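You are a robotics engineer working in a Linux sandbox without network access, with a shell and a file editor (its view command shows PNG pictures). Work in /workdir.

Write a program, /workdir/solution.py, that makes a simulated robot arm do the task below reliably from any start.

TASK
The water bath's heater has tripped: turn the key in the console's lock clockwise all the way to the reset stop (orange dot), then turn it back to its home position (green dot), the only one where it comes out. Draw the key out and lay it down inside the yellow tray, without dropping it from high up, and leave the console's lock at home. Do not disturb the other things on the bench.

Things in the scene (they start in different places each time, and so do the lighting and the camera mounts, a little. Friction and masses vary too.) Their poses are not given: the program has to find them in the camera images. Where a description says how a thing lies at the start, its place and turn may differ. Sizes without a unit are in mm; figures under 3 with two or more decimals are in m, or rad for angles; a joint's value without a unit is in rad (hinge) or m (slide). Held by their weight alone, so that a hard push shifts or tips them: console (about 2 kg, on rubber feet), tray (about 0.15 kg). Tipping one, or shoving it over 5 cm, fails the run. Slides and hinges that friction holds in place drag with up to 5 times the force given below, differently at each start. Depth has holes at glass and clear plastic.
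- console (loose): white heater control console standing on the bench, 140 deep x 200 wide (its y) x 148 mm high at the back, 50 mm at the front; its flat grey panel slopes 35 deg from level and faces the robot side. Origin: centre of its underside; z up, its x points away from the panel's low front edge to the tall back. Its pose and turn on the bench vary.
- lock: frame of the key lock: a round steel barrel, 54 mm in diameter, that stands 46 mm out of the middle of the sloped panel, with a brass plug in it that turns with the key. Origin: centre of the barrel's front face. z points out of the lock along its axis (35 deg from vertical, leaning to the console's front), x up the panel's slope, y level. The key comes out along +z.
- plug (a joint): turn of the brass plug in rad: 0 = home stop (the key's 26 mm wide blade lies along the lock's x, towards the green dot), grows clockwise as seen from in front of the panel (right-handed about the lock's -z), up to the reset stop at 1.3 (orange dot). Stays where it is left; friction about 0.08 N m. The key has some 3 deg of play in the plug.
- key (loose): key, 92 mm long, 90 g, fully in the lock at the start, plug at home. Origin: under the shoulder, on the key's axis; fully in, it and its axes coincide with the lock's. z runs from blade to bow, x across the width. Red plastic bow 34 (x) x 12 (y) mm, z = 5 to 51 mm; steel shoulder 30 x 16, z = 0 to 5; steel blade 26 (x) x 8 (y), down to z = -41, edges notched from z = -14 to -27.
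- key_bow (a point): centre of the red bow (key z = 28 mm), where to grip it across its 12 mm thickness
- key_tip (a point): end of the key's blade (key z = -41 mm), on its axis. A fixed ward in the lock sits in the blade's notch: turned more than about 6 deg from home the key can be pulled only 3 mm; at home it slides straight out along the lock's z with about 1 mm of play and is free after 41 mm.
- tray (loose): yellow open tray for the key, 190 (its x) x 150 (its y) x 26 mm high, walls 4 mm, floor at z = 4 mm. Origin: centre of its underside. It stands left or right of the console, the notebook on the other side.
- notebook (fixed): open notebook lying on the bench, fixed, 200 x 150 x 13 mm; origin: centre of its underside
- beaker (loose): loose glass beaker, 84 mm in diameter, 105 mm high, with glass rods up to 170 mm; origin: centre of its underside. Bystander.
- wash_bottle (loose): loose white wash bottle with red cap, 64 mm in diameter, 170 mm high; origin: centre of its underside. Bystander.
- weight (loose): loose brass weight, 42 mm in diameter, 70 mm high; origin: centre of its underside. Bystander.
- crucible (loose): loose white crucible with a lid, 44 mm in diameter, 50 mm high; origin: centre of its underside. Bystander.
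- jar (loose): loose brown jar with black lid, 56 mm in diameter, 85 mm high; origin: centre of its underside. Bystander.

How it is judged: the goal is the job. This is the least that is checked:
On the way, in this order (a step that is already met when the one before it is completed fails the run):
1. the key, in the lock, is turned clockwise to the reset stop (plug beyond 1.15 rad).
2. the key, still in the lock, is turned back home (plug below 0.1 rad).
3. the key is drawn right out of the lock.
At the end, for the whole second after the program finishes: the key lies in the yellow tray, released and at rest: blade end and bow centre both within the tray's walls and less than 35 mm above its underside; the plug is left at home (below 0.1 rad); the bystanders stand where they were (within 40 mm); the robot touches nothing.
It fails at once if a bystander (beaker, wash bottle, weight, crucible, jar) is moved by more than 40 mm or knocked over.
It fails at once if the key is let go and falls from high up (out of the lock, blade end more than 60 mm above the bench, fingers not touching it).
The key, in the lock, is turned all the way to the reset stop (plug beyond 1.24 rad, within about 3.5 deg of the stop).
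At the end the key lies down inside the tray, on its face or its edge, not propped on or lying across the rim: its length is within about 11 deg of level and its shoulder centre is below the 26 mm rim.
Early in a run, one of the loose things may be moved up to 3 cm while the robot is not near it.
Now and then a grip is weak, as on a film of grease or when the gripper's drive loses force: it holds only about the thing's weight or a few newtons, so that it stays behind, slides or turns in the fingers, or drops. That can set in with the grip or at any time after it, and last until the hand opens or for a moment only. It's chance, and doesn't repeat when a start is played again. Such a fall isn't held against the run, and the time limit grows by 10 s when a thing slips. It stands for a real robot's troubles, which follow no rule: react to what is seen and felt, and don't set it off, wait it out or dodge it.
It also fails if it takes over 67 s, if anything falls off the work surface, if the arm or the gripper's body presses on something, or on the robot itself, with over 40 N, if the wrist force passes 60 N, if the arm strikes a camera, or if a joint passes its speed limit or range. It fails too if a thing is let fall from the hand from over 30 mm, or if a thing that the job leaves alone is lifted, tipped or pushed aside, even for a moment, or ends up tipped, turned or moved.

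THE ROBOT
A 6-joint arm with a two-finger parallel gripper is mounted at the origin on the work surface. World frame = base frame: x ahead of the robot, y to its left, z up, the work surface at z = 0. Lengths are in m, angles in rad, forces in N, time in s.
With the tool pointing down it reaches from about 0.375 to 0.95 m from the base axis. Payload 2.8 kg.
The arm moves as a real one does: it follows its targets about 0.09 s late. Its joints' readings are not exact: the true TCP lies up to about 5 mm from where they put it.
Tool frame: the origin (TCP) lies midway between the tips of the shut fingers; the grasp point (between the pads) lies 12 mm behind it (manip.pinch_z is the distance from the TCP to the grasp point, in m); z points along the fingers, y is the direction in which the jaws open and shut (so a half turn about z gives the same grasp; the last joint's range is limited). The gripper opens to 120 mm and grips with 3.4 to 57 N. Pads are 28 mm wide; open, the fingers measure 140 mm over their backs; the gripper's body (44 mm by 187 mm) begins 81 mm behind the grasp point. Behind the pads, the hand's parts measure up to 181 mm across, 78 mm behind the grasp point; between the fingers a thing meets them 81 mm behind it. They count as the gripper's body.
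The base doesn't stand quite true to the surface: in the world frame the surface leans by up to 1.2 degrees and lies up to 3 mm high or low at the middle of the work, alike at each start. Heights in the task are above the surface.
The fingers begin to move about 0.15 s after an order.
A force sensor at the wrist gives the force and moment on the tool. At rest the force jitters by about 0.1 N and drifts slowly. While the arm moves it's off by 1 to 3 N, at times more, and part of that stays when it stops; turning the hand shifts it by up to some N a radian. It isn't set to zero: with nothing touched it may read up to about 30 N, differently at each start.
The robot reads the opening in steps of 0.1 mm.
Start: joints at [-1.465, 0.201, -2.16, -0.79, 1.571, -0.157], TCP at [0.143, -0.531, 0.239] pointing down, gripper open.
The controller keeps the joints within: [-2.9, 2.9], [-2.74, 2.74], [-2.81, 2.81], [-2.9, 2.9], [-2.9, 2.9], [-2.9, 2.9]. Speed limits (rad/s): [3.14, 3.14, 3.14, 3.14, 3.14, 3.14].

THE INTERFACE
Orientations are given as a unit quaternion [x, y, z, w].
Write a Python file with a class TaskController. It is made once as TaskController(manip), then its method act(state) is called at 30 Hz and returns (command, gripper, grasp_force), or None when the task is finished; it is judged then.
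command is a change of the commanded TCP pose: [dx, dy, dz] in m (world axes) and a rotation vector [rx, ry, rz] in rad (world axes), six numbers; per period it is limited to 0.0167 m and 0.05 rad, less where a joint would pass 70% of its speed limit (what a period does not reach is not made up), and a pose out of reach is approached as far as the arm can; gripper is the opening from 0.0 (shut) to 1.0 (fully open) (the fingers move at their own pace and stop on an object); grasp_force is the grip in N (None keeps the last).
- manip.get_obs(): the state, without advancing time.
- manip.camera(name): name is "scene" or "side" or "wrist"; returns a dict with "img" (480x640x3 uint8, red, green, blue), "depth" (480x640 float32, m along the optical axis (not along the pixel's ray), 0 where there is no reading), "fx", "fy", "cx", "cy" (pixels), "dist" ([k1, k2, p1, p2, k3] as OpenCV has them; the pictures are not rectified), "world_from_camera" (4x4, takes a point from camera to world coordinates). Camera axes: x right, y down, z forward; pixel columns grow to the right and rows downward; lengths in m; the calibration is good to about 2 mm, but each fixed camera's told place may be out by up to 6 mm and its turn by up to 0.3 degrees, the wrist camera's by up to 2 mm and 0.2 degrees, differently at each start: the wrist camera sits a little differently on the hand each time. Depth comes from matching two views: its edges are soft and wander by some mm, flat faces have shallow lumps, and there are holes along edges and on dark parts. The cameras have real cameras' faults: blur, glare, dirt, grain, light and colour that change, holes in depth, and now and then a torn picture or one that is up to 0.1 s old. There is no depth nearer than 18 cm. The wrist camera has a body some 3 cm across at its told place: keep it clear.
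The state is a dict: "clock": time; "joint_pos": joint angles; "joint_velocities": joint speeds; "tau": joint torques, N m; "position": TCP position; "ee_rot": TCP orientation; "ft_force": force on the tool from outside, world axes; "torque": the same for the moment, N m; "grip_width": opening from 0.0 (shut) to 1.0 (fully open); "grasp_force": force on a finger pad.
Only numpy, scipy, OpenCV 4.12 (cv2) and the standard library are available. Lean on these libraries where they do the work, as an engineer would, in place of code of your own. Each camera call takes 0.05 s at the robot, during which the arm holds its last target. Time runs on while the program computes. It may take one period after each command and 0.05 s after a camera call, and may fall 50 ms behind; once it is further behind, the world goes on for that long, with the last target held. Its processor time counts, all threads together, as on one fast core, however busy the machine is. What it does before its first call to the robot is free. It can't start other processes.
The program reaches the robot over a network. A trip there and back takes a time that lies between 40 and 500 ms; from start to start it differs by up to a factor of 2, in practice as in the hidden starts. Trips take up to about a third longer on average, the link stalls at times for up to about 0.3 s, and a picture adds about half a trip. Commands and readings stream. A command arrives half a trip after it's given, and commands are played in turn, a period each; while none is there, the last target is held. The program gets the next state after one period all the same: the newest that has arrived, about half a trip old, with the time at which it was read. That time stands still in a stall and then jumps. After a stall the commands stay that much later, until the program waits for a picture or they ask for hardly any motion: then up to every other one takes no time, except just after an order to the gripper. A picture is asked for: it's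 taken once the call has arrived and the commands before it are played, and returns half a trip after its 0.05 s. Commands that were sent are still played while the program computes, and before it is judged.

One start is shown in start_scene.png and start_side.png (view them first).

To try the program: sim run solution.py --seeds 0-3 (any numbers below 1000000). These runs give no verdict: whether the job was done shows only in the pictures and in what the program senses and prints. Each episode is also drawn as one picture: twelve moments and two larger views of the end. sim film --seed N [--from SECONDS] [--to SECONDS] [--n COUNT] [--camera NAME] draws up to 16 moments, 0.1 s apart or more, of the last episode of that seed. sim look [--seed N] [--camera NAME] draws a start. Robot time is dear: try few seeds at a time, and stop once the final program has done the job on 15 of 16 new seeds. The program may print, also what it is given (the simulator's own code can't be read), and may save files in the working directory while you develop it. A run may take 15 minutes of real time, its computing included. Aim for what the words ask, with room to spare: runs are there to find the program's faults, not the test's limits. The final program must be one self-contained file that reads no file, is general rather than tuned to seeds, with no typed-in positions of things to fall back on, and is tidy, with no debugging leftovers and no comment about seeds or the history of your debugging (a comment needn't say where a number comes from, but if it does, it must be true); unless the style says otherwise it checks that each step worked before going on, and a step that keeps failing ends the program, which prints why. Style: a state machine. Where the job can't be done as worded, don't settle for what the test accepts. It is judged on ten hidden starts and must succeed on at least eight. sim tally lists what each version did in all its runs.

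View /workdir/start_scene.png

View /workdir/start_side.png

```bash
cd /workdir; ls -la; sim --help; sim run --help; sim look --help; sim film --help; nproc; python3 -c "import numpy, scipy, cv2; print(numpy.__version__, scipy.__version__, cv2.__version__)"; python3 -c "import matplotlib"
```

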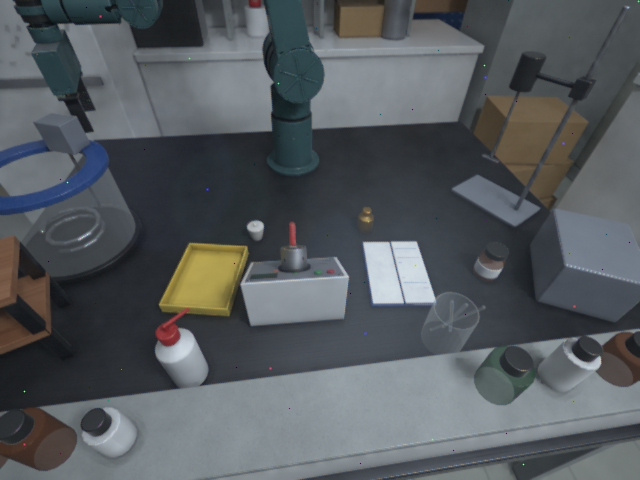

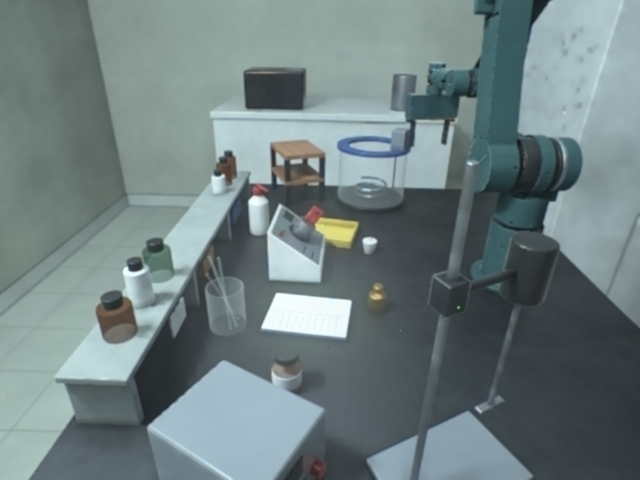

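```text
total 628
drwxr-xr-x  3 agent agent   4096 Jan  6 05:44 .
drwxr-xr-x 23 root  root    4096 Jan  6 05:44 ..
drwxr-xr-x  2 agent agent   4096 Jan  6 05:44 pics
-rw-r--r--  1 agent agent 324489 Jan  1  1970 start_scene.png
-rw-r--r--  1 agent agent 300966 Jan  1  1970 start_side.png
usage: sim [-h] {run,look,film,tally} ...

positional arguments:
  {run,look,film,tally}

options:
  -h, --help            show this help message and exit
usage: sim run [-h] [--seeds SEEDS] [--film] program

positional arguments:
  program

options:
  -h, --help     show this help message and exit
  --seeds SEEDS
  --film
usage: sim look [-h] [--seed SEED] [--camera CAMERA]

options:
  -h, --help       show this help message and exit
  --seed SEED
  --camera CAMERA
usage: sim film [-h] [--seed SEED] [--from START] [--to STOP] [--n N]
                [--camera CAMERA]

options:
  -h, --help       show this help message and exit
  --seed SEED
  --from START
  --to STOP
  --n N
  --camera CAMERA
4
2.3.5 1.16.1 4.12.0
Traceback (most recent call last):
  File "<string>", line 1, in <module>
    import matplotlib
ModuleNotFoundError: No module named 'matplotlib'
```

```bash
cd /workdir; for s in 1 2 3 4 5 6; do sim look --seed $s; done; sim look --seed 1 --camera wrist; sim look --seed 1 --camera side; ls pics
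```

```text
picture: /workdir/pics/look_1.png
picture: /workdir/pics/look_2.png
picture: /workdir/pics/look_3.png
picture: /workdir/pics/look_4.png
picture: /workdir/pics/look_5.png
picture: /workdir/pics/look_6.png
picture: /workdir/pics/look_7.png
picture: /workdir/pics/look_8.png
look_1.png
look_2.png
look_3.png
look_4.png
look_5.png
look_6.png
look_7.png
look_8.png
```

```bash
cd /workdir; python3 -c "
import cv2,numpy as np
im=[cv2.imread(f'pics/look_{i}.png') for i in range(1,9)]
print([i.shape for i in im])
im=[cv2.resize(i,(640,480)) for i in im]+[np.zeros((480,640,3),np.uint8)]
cv2.imwrite('m.png',np.vstack([np.hstack(im[i:i+3]) for i in (0,3,6)]))"
```

View /workdir/m.png

```text
[(480, 640, 3), (480, 640, 3), (480, 640, 3), (480, 640, 3), (480, 640, 3), (480, 640, 3), (480, 640, 3), (480, 640, 3)]
```

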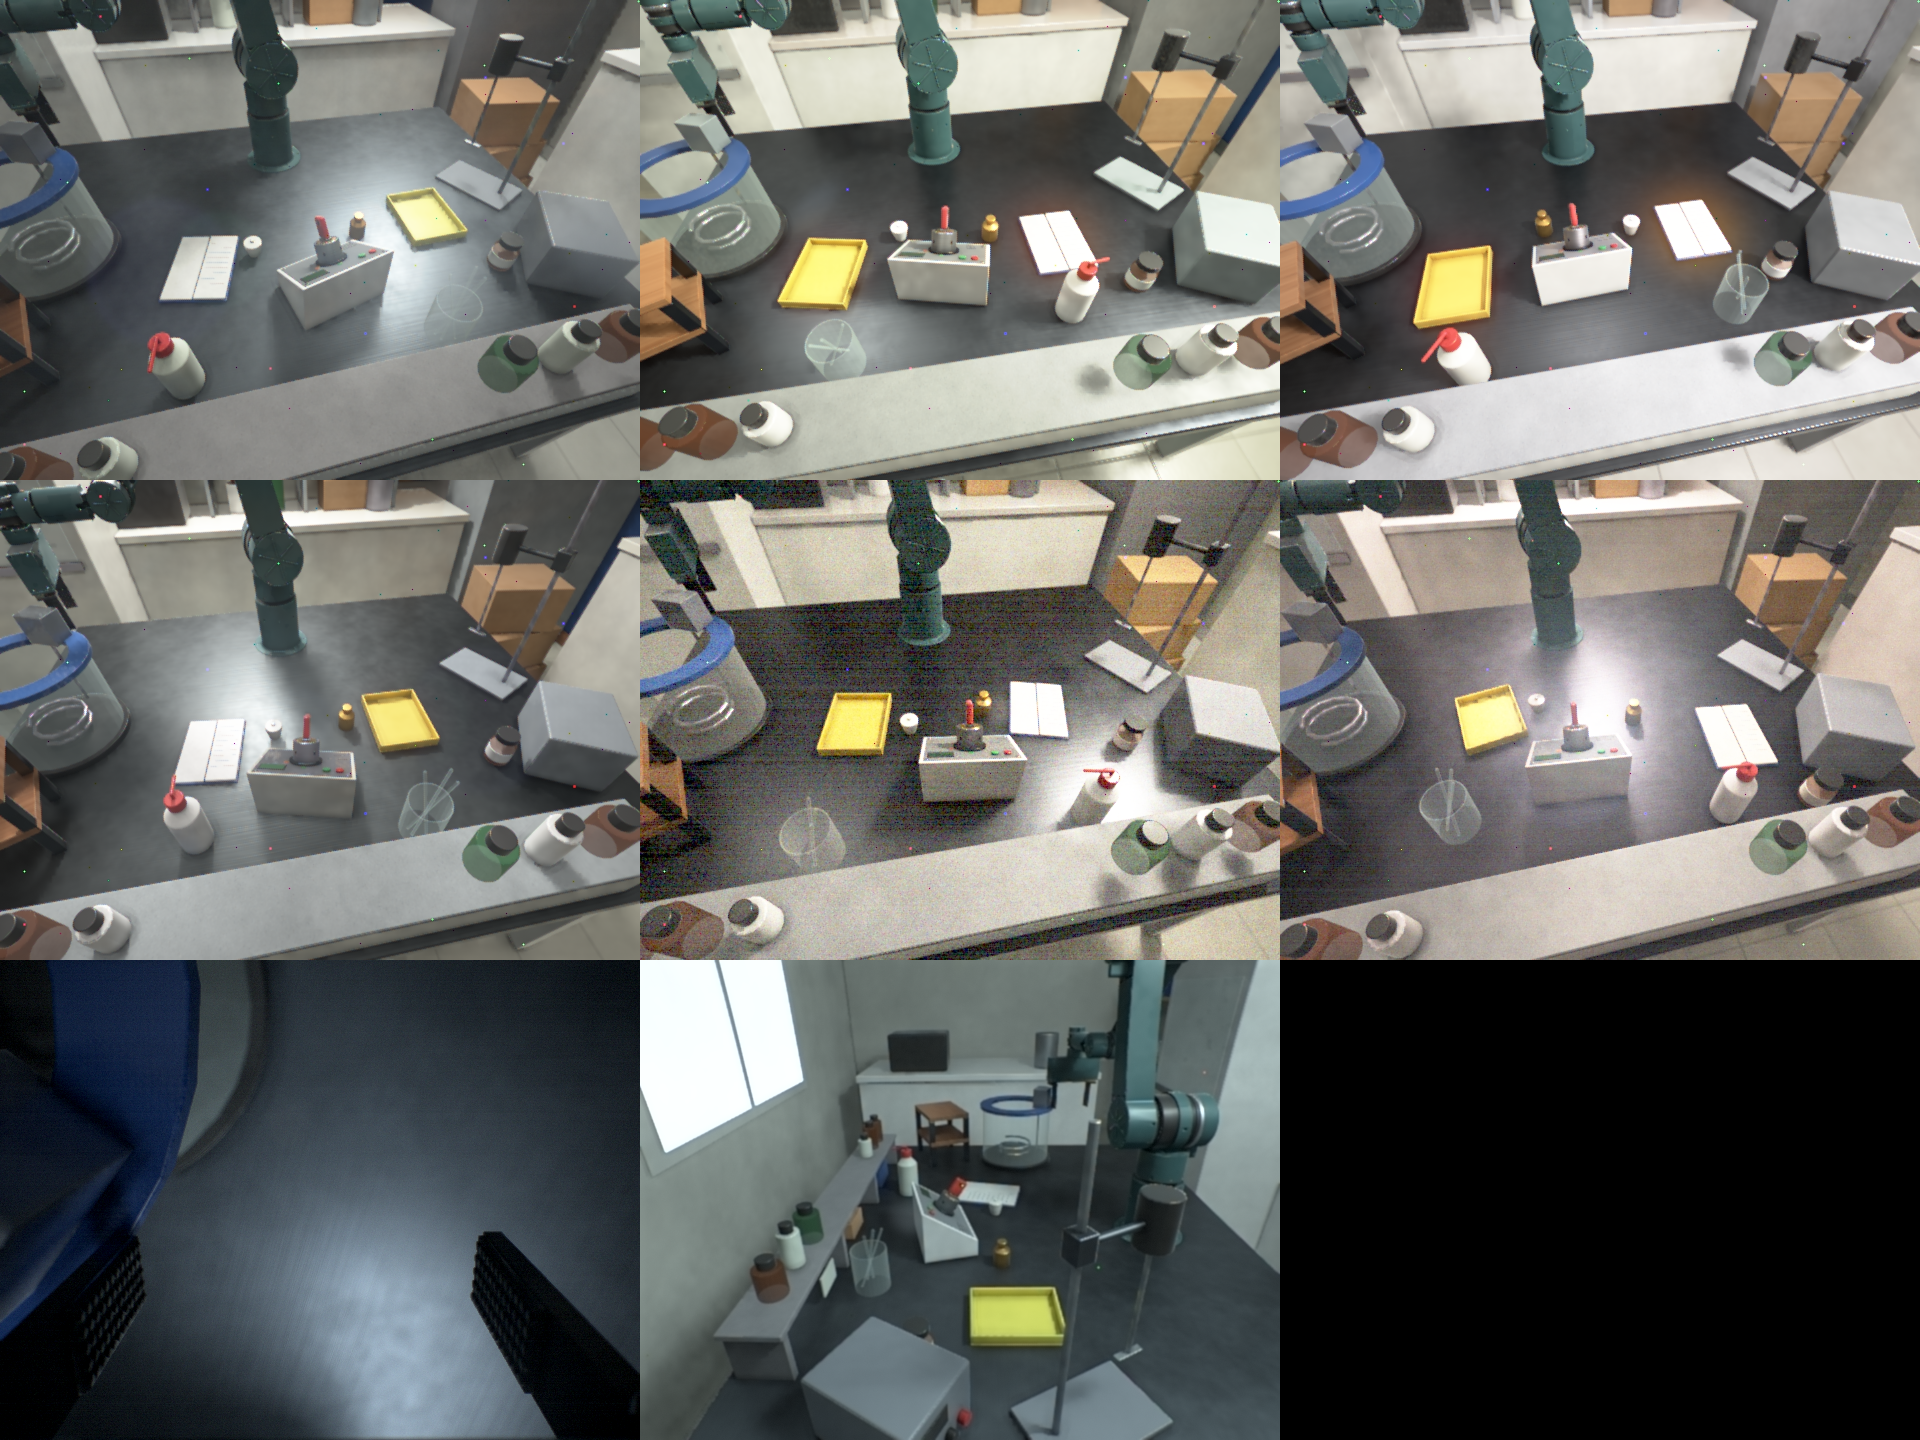

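```bash
cd /workdir; mkdir -p data; cat > probe0.py <<'E'
import numpy as np, pickle, time
class TaskController:
    def __init__(s,m):
        s.m=m; s.n=0; print([a for a in dir(m) if not a.startswith('_')], m.pinch_z)
    def act(s,st):
        s.n+=1
        if s.n==1:
            print(st)
            d={}
            for c in ('scene','side','wrist'):
                d[c]=s.m.camera(c); print(c,s.m.get_obs()['clock'],{k:v for k,v in d[c].items() if k not in('img','depth')})
            d['st']=st
            pickle.dump(d,open('data/p0.pkl','wb'))
        if s.n<40:
            print(s.n,round(st['clock'],3),np.round(st['position'],4),np.round(st['ft_force'],2),np.round(st['torque'],3),st['grip_width'])
            return [0,0,0.005 if 5<s.n<20 else 0,0,0,0],0.5 if s.n>5 else 1,None
E
sim run probe0.py --seeds 1
```

```text
seed 1: ran (2.98 s)
  peaks (forces smoothed over 0.04 s; joint_speed as a share of its limit): {'wrist_N': 2.03, 'joint_speed': 0.15}
  printed:
    ['MotionError', 'camera', 'get_obs', 'pinch_z'] 0.0115
    {'clock': 0.0, 'joint_pos': array([-1.46554146,  0.20565619, -2.16071976, -0.78564273,  1.57069654,
           -0.15739629]), 'joint_velocities': array([ 0.0004827 ,  0.00052982, -0.00118471,  0.00120167,  0.00149597,
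            0.00078076]), 'tau': array([ 3.55200809e-01, -2.35940282e+01,  2.34849763e+01, -3.85409819e+00,
            2.73532662e-02,  1.30434594e-02]), 'position': array([ 0.1426145 , -0.52940094,  0.23474865]), 'ee_rot': array([ 0.79360288, -0.60841579, -0.00345662, -0.00356925]), 'ft_force': array([ 0.70751175, -5.29199955, -2.29920781]), 'torque': array([0.01940244, 0.00164696, 0.01640484]), 'grasp_force': 0.0, 'grip_width': 1.0003331112591605}
    scene 0.0917 {'fx': 332.17777777777775, 'fy': 332.17777777777775, 'cx': 319.5, 'cy': 239.5, 'dist': array([ 0.001 , -0.0002,  0.    ,  0.    ,  0.    ]), 'world_from_camera': array([[ 0.22469601,  0.69559513, -0.6823922 ,  1.02122913],
           [ 0.97439171, -0.16651232,  0.15111071, -0.06624592],
           [-0.00851484, -0.69887128, -0.71519678,  0.62451038],
           [ 0.        ,  0.        ,  0.        ,  1.        ]])}
    side 0.2 {'fx': 423.28, 'fy': 423.28, 'cx': 319.5, 'cy': 239.5, 'dist': array([-0.05,  0.06,  0.  ,  0.  ,  0.  ]), 'world_from_camera': array([[-0.99902734, -0.00905488,  0.04315529,  0.48613678],
           [-0.042764  ,  0.43760245, -0.89815106,  1.06990974],
           [-0.01075221, -0.89912296, -0.43756404,  0.62192376],
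           [ 0.        ,  0.        ,  0.        ,  1.        ]])}
    wrist 0.3167 {'fx': 489.59, 'fy': 489.59, 'cx': 316.41, 'cy': 217.19, 'dist': array([0., 0., 0., 0., 0.]), 'world_from_camera': array([[-0.96563413, -0.24801937, -0.07769891,  0.16380236],
           [-0.25990279,  0.92017087,  0.29280729, -0.6113646 ],
           [-0.00112561,  0.30293888, -0.95300932,  0.39671018],
           [ 0.        ,  0.        ,  0.        ,  1.        ]])}
    1 0.0 [ 0.1426 -0.5294  0.2347] [ 0.71 -5.29 -2.3 ] [0.019 0.002 0.016] 1.0003331112591605
    2 0.358 [ 0.1426 -0.5294  0.2348] [ 0.8  -5.16 -2.25] [ 0.012 -0.     0.006] 1.0003331112591605
    3 0.392 [ 0.1426 -0.5294  0.2348] [ 0.68 -5.24 -2.29] [ 0.007 -0.01   0.016] 1.0003331112591605
    4 0.417 [ 0.1426 -0.5294  0.2348] [ 0.84 -5.03 -2.33] [ 0.011 -0.012  0.013] 1.0003331112591605
    5 0.458 [ 0.1426 -0.5294  0.2348] [ 0.57 -5.25 -2.36] [ 0.018 -0.013  0.015] 1.0003331112591605
    6 0.483 [ 0.1426 -0.5294  0.2348] [ 0.76 -5.17 -2.3 ] [-0.002 -0.014  0.017] 1.0003331112591605
    7 0.517 [ 0.1426 -0.5294  0.2348] [ 0.54 -5.08 -2.24] [ 0.012 -0.019  0.014] 1.0003331112591605
    8 0.558 [ 0.1426 -0.5294  0.2348] [ 0.72 -5.08 -2.07] [ 0.007 -0.001  0.014] 1.0003331112591605
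    9 0.583 [ 0.1426 -0.5294  0.2348] [ 0.66 -4.76 -2.48] [ 0.039 -0.005  0.008] 1.0003331112591605
    10 0.625 [ 0.1426 -0.5293  0.2353] [ 1.26 -5.37 -4.  ] [-0.027 -0.056  0.028] 1.0003331112591605
    11 0.658 [ 0.1422 -0.5286  0.2374] [ 0.6  -4.64 -5.34] [0.042 0.035 0.014] 1.0003331112591605
    12 0.692 [ 0.1426 -0.5287  0.2421] [ 0.66 -4.22 -4.88] [0.074 0.007 0.001] 1.0003331112591605
    13 0.725 [ 0.1429 -0.5298  0.2481] [ 1.29 -5.22 -4.11] [ 0.012 -0.079  0.009] 0.9732261825449701
    14 0.758 [ 0.1427 -0.5307  0.2542] [ 0.65 -4.8  -3.31] [-0.012  0.016  0.011] 0.9190123251165889
    15 0.792 [ 0.1427 -0.5311  0.2597] [ 0.48 -5.24 -1.93] [-0.004  0.002  0.014] 0.8525566289140574
    16 0.825 [ 0.143  -0.5311  0.2648] [ 1.07 -4.89 -2.58] [ 0.023 -0.038  0.021] 0.7799800133244504
    17 0.858 [ 0.1428 -0.531   0.2698] [ 0.19 -4.91 -3.03] [ 0.02  -0.012  0.013] 0.7039057295136576
    18 0.883 [ 0.1427 -0.531   0.2735] [ 0.28 -4.96 -2.5 ] [0.013 0.009 0.01 ] 0.6453197868087941
    19 0.917 [ 0.1428 -0.5309  0.2785] [ 0.22 -4.7  -2.68] [ 0.003 -0.017  0.013] 0.5744920053297802
    20 0.95 [ 0.1429 -0.5309  0.2835] [ 1.06 -4.68 -2.42] [ 0.012 -0.022  0.011] 0.5368920719520319
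    21 0.992 [ 0.1428 -0.531   0.2898] [ 1.   -5.25 -2.09] [0.013 0.001 0.027] 0.5150316455696202
    22 1.017 [ 0.1428 -0.531   0.2935] [ 0.86 -5.87 -1.87] [0.003 0.004 0.018] 0.508910726182545
    23 1.058 [ 0.1429 -0.5312  0.2998] [-0.11 -5.24 -1.75] [ 0.06  -0.005  0.011] 0.5036642238507661
    24 1.083 [ 0.143  -0.5319  0.3034] [ 0.16 -4.69 -0.48] [ 0.039 -0.018  0.011] 0.5019153897401732
    25 1.117 [ 0.1431 -0.5329  0.3068] [ 0.79 -5.71 -0.29] [-0.024 -0.028  0.012] 0.5010409726848768
    26 1.15 [ 0.143  -0.5329  0.3077] [ 0.73 -5.57 -1.  ] [-0.02  -0.015  0.019] 0.5001665556295802
    27 1.192 [ 0.1429 -0.5316  0.3065] [ 0.6  -4.7  -2.58] [ 0.029 -0.016  0.016] 0.5001665556295802
    28 1.217 [ 0.1429 -0.5309  0.3058] [ 0.94 -4.5  -2.99] [ 0.068 -0.026  0.02 ] 0.5001665556295802
    29 1.25 [ 0.1428 -0.5309  0.3058] [ 0.95 -4.94 -2.6 ] [ 0.022 -0.015  0.01 ] 0.5001665556295802
    30 1.283 [ 0.1428 -0.5312  0.3064] [ 0.84 -5.08 -1.68] [-0.01   0.005  0.017] 0.5001665556295802
    31 1.317 [ 0.1429 -0.5313  0.3069] [ 0.88 -5.17 -1.06] [-0.008 -0.005  0.002] 0.5001665556295802
    32 1.35 [ 0.1429 -0.5312  0.307 ] [ 0.99 -5.13 -1.71] [ 0.021 -0.025  0.014] 0.5001665556295802
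    33 1.392 [ 0.1428 -0.5311  0.307 ] [ 0.91 -5.09 -2.04] [ 0.014 -0.007  0.03 ] 0.5001665556295802
    34 1.425 [ 0.1428 -0.5312  0.3074] [ 1.27 -4.97 -2.1 ] [ 0.002 -0.007  0.023] 0.5001665556295802
    35 1.45 [ 0.1429 -0.5312  0.3077] [ 1.2  -4.95 -2.03] [ 0.022 -0.022  0.014] 0.5001665556295802
    36 1.467 [ 0.1429 -0.5313  0.3078] [ 0.98 -4.93 -2.03] [ 0.019 -0.011  0.012] 0.5001665556295802
    37 1.525 [ 0.1428 -0.5312  0.308 ] [ 0.87 -5.17 -1.98] [ 0.013 -0.007  0.017] 0.5001665556295802
    38 1.542 [ 0.1428 -0.5312  0.308 ] [ 0.92 -5.05 -2.01] [ 0.016 -0.012  0.021] 0.5001665556295802
    39 1.583 [ 0.1428 -0.5312  0.3082] [ 0.86 -4.95 -2.18] [ 0.019 -0.008  0.021] 0.5001665556295802
seed 1 drawn, picture: /workdir/pics/film_1_1.png
1 run
```

```bash
cd /workdir; cat > util.py <<'E'
import numpy as np, cv2, pickle
from scipy.spatial.transform import Rotation as Rot
np.set_printoptions(precision=4,suppress=True,linewidth=160)
def cloud(c):
    K=np.array([[c['fx'],0,c['cx']],[0,c['fy'],c['cy']],[0,0,1]])
    u,v=np.meshgrid(np.arange(640.),np.arange(480.))
    r=cv2.undistortPoints(np.stack([u,v],-1).reshape(-1,1,2),K,np.array(c['dist'])).reshape(480,640,2)
    P=np.dstack([r,np.ones((480,640))])*c['depth'][...,None]
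    T=c['world_from_camera']
    return P@T[:3,:3].T+T[:3,3]
E
python3 -c "
from util import *
d=pickle.load(open('data/p0.pkl','rb'))
st=d['st'];R=Rot.from_quat(st['ee_rot']).as_matrix();T=d['wrist']['world_from_camera']
print(R);print(R.T@T[:3,:3],R.T@(T[:3,3]-st['position']))
out=[]
for n in ('scene','side'):
    c=d[n];P=cloud(c);ok=c['depth']>0
    top=np.zeros((900,700,3),np.uint8);h=np.zeros((900,700),np.float32)
    p=P[ok];col=c['img'][ok];o=np.argsort(p[:,2]);p=p[o];col=col[o]
    i=((p[:,1]+.9)*500).astype(int);j=((p[:,0]+.3)*500).astype(int);m=(i>=0)&(i<899)&(j>=0)&(j<699)&(p[:,2]<.6)
    for a in (0,1):
      for b in (0,1): top[i[m]+a,j[m]+b]=col[m][:,::-1];h[i[m]+a,j[m]+b]=p[m,2]
    hm=cv2.applyColorMap(np.clip(h*255/.4,0,255).astype(np.uint8),cv2.COLORMAP_TURBO)
    out+= [top,hm]
for o in out:
    for x in np.arange(-.2,1.1,.2): cv2.putText(o,'%.1f'%x,(int((x+.3)*500),12),0,.4,(255,255,255))
    for y in np.arange(-.8,.9,.2): cv2.putText(o,'%.1f'%y,(0,int((y+.9)*500)),0,.4,(255,255,255))
cv2.imwrite('m.png',np.hstack(out[:2]+out[3:]))
"
```

View /workdir/m.png

View /workdir/pics/film_1_1.png

```text
[[ 0.2596 -0.9657 -0.0011]
 [-0.9657 -0.2596  0.0099]
 [-0.0098 -0.0015 -1.    ]]
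[[ 0.0003 -0.9559 -0.2936]
 [ 1.      0.0002  0.0004]
 [-0.0003 -0.2936  0.9559]] [ 0.0831  0.0006 -0.1628]
```

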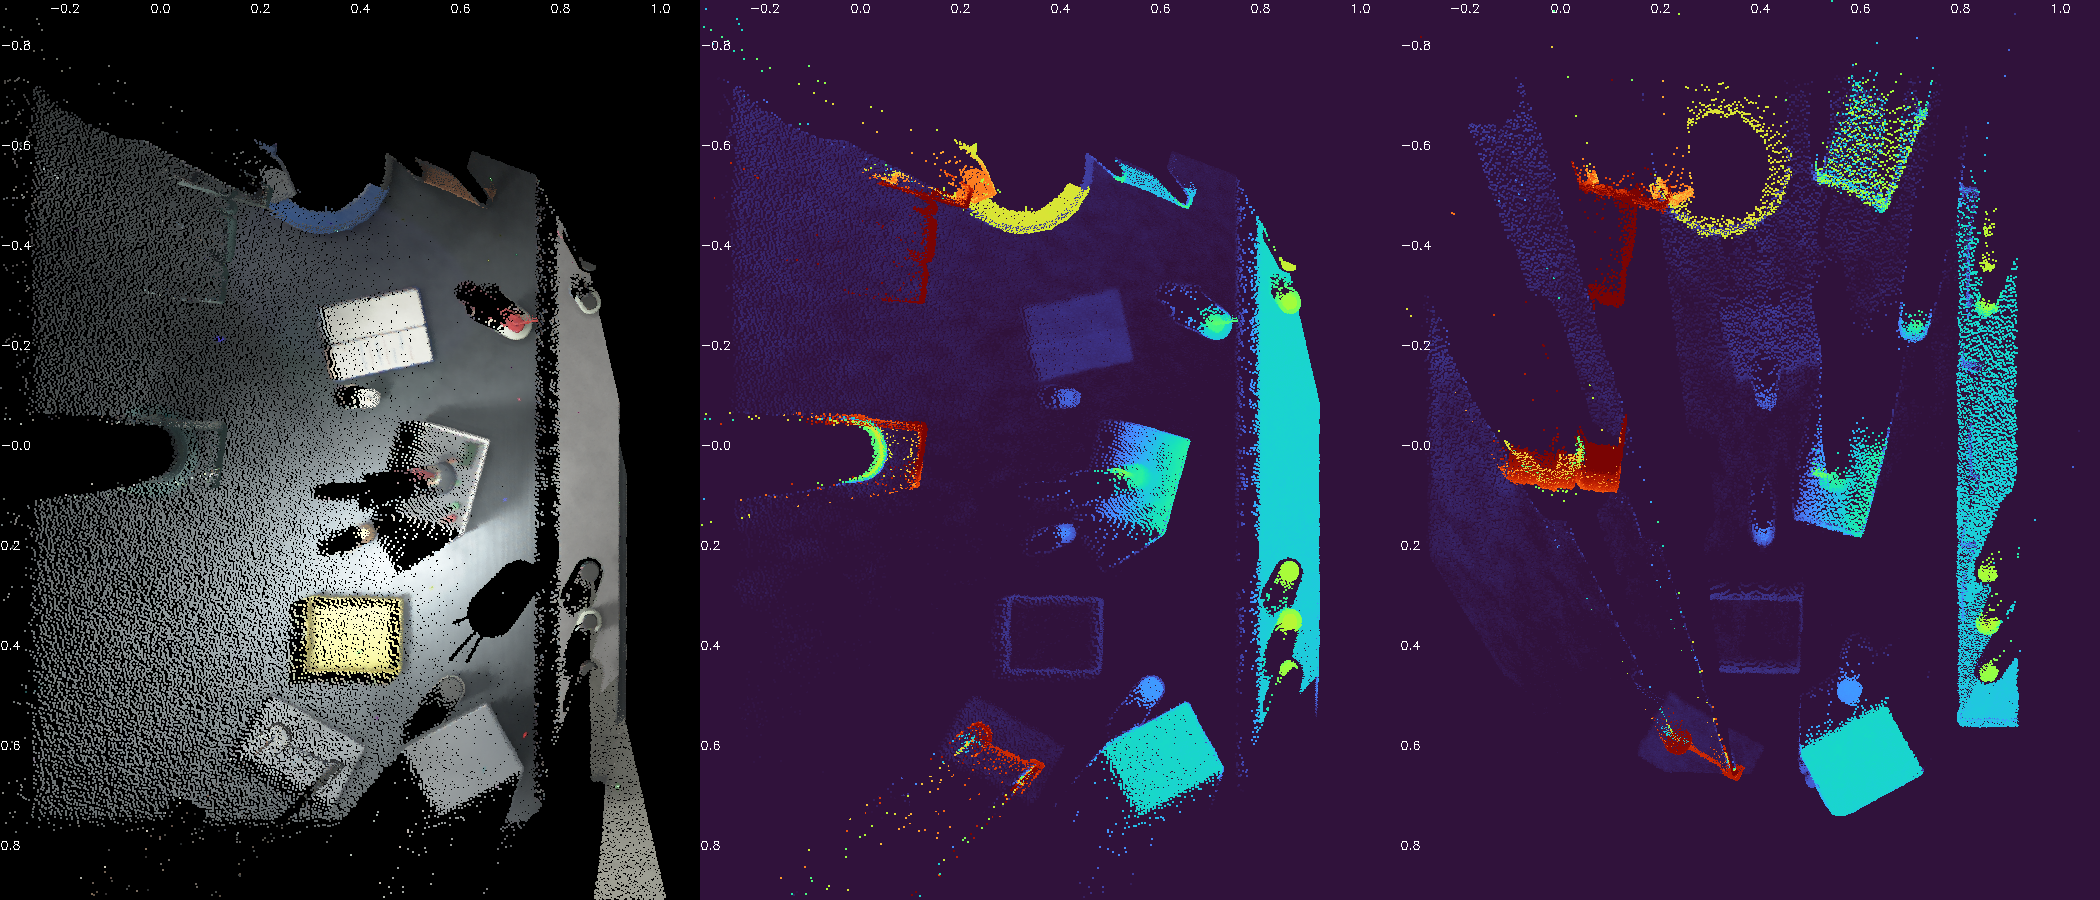

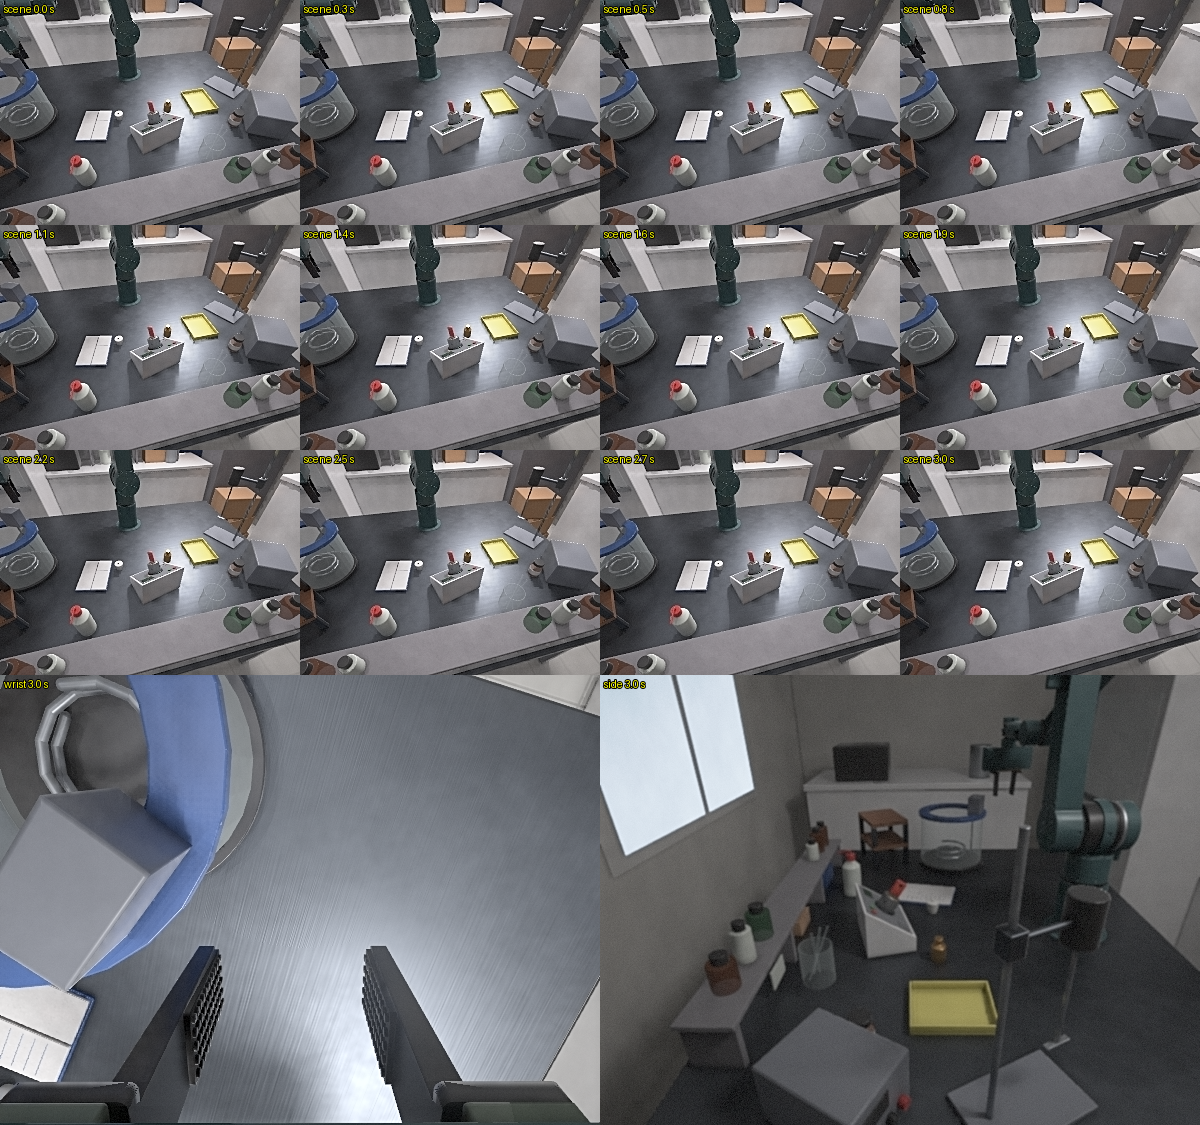

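```bash
cd /workdir; cat > probe1.py <<'E'
import numpy as np, pickle
from scipy.spatial.transform import Rotation as Rot
def tool(yaw,pitch,roll=0):
    return Rot.from_euler('z',yaw)*Rot.from_euler('y',-pitch)*Rot.from_euler('x',np.pi)*Rot.from_euler('z',roll)
class TaskController:
    def __init__(s,m):
        s.m=m; s.g=None; s.log=[]; s.pics=[]; s.w=0.6
    def act(s,st):
        s.st=st
        if s.g is None:
            s.p=st['position'].copy(); s.R=Rot.from_quat(st['ee_rot']); s.g=s.run()
        try: c=next(s.g)
        except StopIteration:
            pickle.dump((s.log,s.pics),open('data/p1.pkl','wb')); return None
        s.log.append((st,s.p.copy(),s.R.as_quat()))
        return c,s.w,None
    def move(s,p,R,v=.35,w=.9):
        p0,R0=s.p.copy(),s.R; p=np.array(p); rv=(R*R0.inv()).as_rotvec()
        n=int(30*max(1.57*np.linalg.norm(p-p0)/v,1.57*np.linalg.norm(rv)/w,.5))
        for i in range(1,n+1):
            u=.5-.5*np.cos(np.pi*i/n); q=p0+u*(p-p0); Q=Rot.from_rotvec(u*rv)*R0
            c=np.r_[q-s.p,(Q*s.R.inv()).as_rotvec()]; s.p,s.R=q,Q; yield c
    def wait(s,t):
        for i in range(int(t*30)): yield np.zeros(6)
    def pic(s):
        yield from s.wait(.8)
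        s.pics.append((s.m.camera('wrist'),s.st))
        print(s.st['clock'],np.round(s.st['joint_pos'],2),np.round(s.st['position']-s.p,4),np.round((Rot.from_quat(s.st['ee_rot'])*s.R.inv()).as_rotvec(),4),np.round(s.st['ft_force'],1),np.round(s.st['torque'],2))
    def run(s):
        yield from s.move(s.p+[0,0,.17],s.R)
        yield from s.move([.42,-.2,.4],tool(-.5,0))
        yaw=.27; key=np.array([.53,.058,.16]); R=tool(yaw,.61)
        yield from s.move(key-R.apply([0,0,.16]),R); yield from s.pic()
        yield from s.move(key-R.apply([0,0,.09]),R); yield from s.pic()
        yield from s.move(key-R.apply([0,0,.05]),R); yield from s.pic()
        yield from s.move(key-R.apply([0,0,.09]),tool(yaw,.61,1.35)); yield from s.pic()
        R=tool(yaw,-.5)
        yield from s.move(key-R.apply([0,0,.09]),R); yield from s.pic()
        yield from s.move([.39,.37,.25],tool(.7,0)); yield from s.pic()
        yield from s.move([.39,.37,.12],tool(.2,.45)); yield from s.pic()
E
sim run probe1.py --seeds 1; python3 -c "
from util import *
log,pics=pickle.load(open('data/p1.pkl','rb'))
im=[p[0]['img'][...,::-1] for p in pics]
im+=[cv2.applyColorMap(np.clip((pics[i][0]['depth']-.15)*1000,0,255).astype(np.uint8),cv2.COLORMAP_TURBO) for i in (1,5)]
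cv2.imwrite('m.png',np.vstack([np.hstack(im[i:i+3]) for i in (0,3,6)]))"
```

View /workdir/m.png

```text
seed 1: ran (21.13 s)
  peaks (forces smoothed over 0.04 s; joint_speed as a share of its limit): {'wrist_N': 3.32, 'joint_speed': 0.59}
  printed:
    5.075 [-0.3   0.1  -2.81 -1.88  1.89 -0.48] [ 0.0021 -0.0019  0.0046] [ 0.0011 -0.009  -0.001 ] [ 0.7 -4.6 -1.8] [-0.09  0.48 -0.09]
    6.5 [-0.23  0.52 -2.73 -2.23  1.85 -0.42] [ 0.0018 -0.0014  0.0041] [ 0.0018 -0.0081  0.0001] [ 0.6 -4.6 -2.2] [-0.1   0.49 -0.08]
    7.925 [-0.2   0.68 -2.66 -2.33  1.84 -0.4 ] [ 0.0021 -0.0018  0.0047] [ 0.0012 -0.0093 -0.0006] [ 0.7 -4.7 -1.7] [-0.09  0.49 -0.08]
    11.1833 [-0.23  0.5  -2.73 -2.22  1.84  0.93] [ 0.002  -0.0018  0.0045] [-0.007  -0.0028 -0.0051] [ 1.2 -4.9 -2.3] [-0.11  0.47 -0.01]
    15.0417 [ 0.02  0.43 -1.6   0.02  1.45 -0.22] [ 0.0019 -0.0017  0.0045] [ 0.0014 -0.0087  0.0007] [ 0.9 -4.3 -2.6] [ 0.06 -0.36 -0.04]
    17.5167 [ 0.59  0.14 -2.18 -0.76  1.57 -0.11] [ 0.002  -0.0016  0.0049] [ 0.005  -0.0081  0.0004] [ 1.1 -4.4 -2.2] [-0.04  0.02 -0.07]
    19.6917 [ 0.69  0.79 -2.46 -2.08  1.36  0.44] [ 0.0017 -0.0019  0.0034] [-0.0004 -0.0074 -0.0004] [ 0.8 -4.9 -2.1] [-0.06  0.4  -0.08]
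seed 1 drawn, picture: /workdir/pics/film_2_1.png
1 run
```

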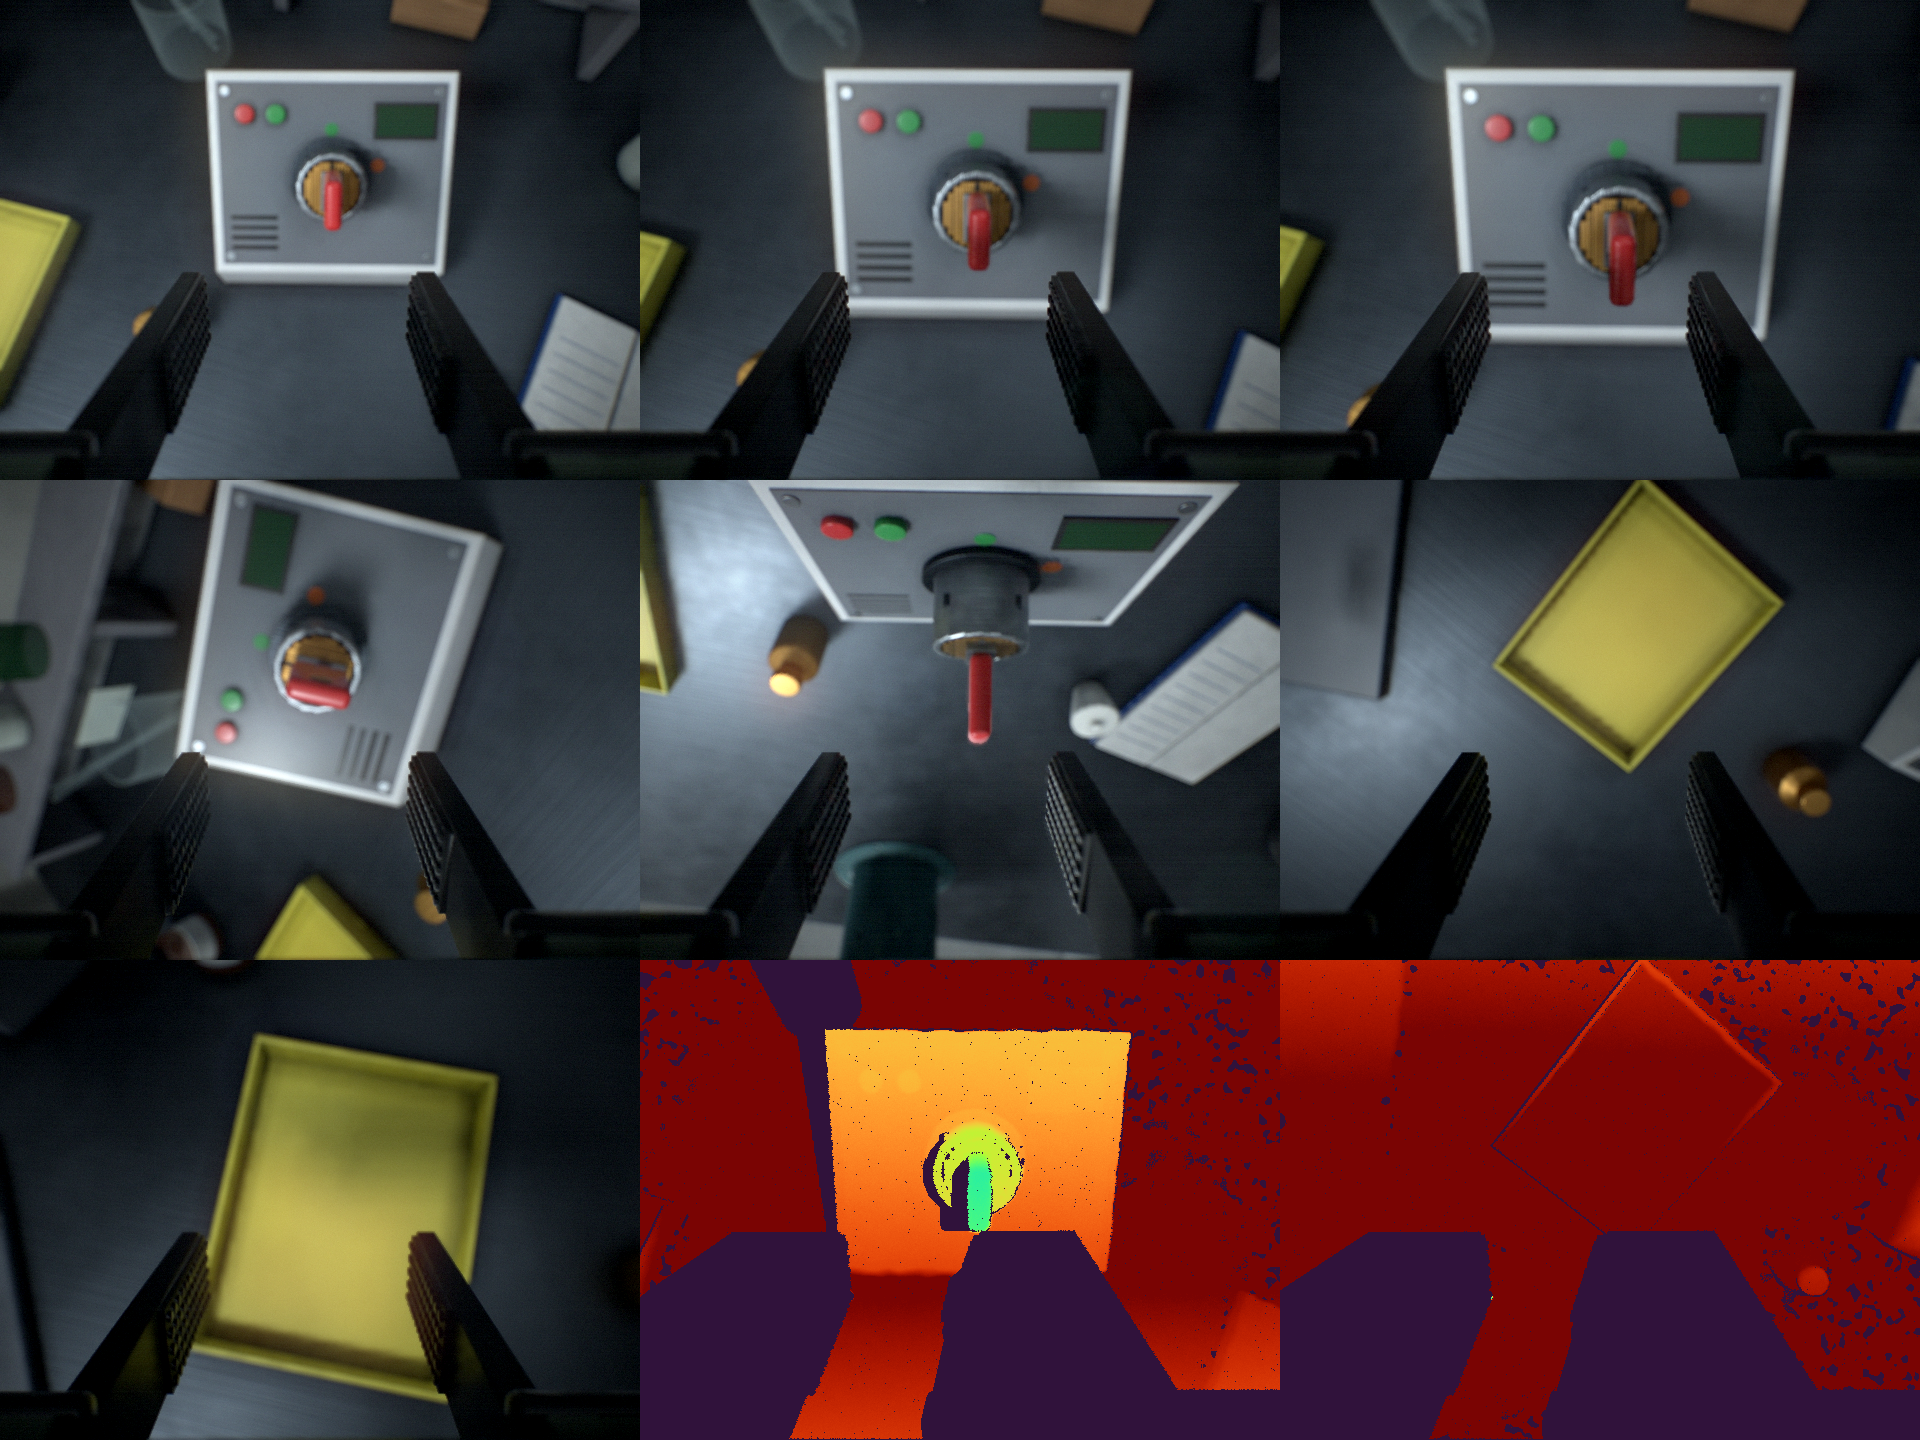

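```bash
cd /workdir; cat > kin.py <<'E'
from util import *
from scipy.optimize import least_squares
log,pics=pickle.load(open('data/p1.pkl','rb'))
q=np.array([l[0]['joint_pos'] for l in log])[::3];P=np.array([l[0]['position'] for l in log])[::3];Q=Rot.from_quat([l[0]['ee_rot'] for l in log][::3])
import itertools
def E(a,t): return Rot.from_rotvec(np.outer(t,a))
best=[]
ax=[np.array(v,float) for v in [(1,0,0),(-1,0,0),(0,1,0),(0,-1,0),(0,0,1),(0,0,-1)]]
for s2 in (1,-1):
 for s4 in (1,-1):
  for a5 in ax:
   for a6 in ax:
    A=[ax[4],ax[2]*s2,-ax[2]*s2,ax[2]*s4,a5,a6];R=Rot.identity(len(q))
    for i in range(6): R=R*E(A[i],q[:,i])
    D=R.inv()*Q; best.append(((D*D.mean().inv()).magnitude().mean(),A,D.mean().as_matrix()))
best.sort(key=lambda b:b[0])
for b in best[:3]: print(b[0],np.array(b[1]).tolist(),b[2].round(3).tolist())
A=best[0][1];R=Rot.identity(len(q));M=[np.tile(np.eye(3),(len(q),1,1))]
for i in range(6): R=R*E(A[i],q[:,i]);M.append(R.as_matrix())
M=np.concatenate(M,2).reshape(-1,21);x=np.linalg.lstsq(M,P.ravel(),rcond=1e-6)[0]
print(x.reshape(7,3),np.abs(M@x-P.ravel()).max())
E
python3 kin.py
```

```text
5.214405040165332e-16 [[0.0, 0.0, 1.0], [0.0, 1.0, 0.0], [-0.0, -1.0, -0.0], [0.0, 1.0, 0.0], [0.0, 0.0, 1.0], [0.0, -1.0, 0.0]] [[-0.0, -1.0, -0.0], [0.0, 0.0, -1.0], [1.0, -0.0, 0.0]]
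0.22759972792016536 [[0.0, 0.0, 1.0], [0.0, 1.0, 0.0], [-0.0, -1.0, -0.0], [0.0, 1.0, 0.0], [-1.0, 0.0, 0.0], [1.0, 0.0, 0.0]] [[-0.011, 0.093, 0.996], [-0.994, 0.109, -0.021], [-0.111, -0.99, 0.091]]
0.22778118999310032 [[0.0, 0.0, 1.0], [0.0, 1.0, 0.0], [-0.0, -1.0, -0.0], [0.0, 1.0, 0.0], [1.0, 0.0, 0.0], [1.0, 0.0, 0.0]] [[0.013, 0.092, 0.996], [0.994, 0.109, -0.023], [-0.111, 0.99, -0.09]]
[[ 0.      0.      0.1649]
 [-0.      0.0216  0.1649]
 [ 0.      0.0216  0.4193]
 [ 0.      0.0216  0.369 ]
 [ 0.      0.0216  0.1   ]
 [ 0.     -0.12    0.1   ]
 [-0.     -0.12   -0.    ]] 5.551115123125783e-16
```

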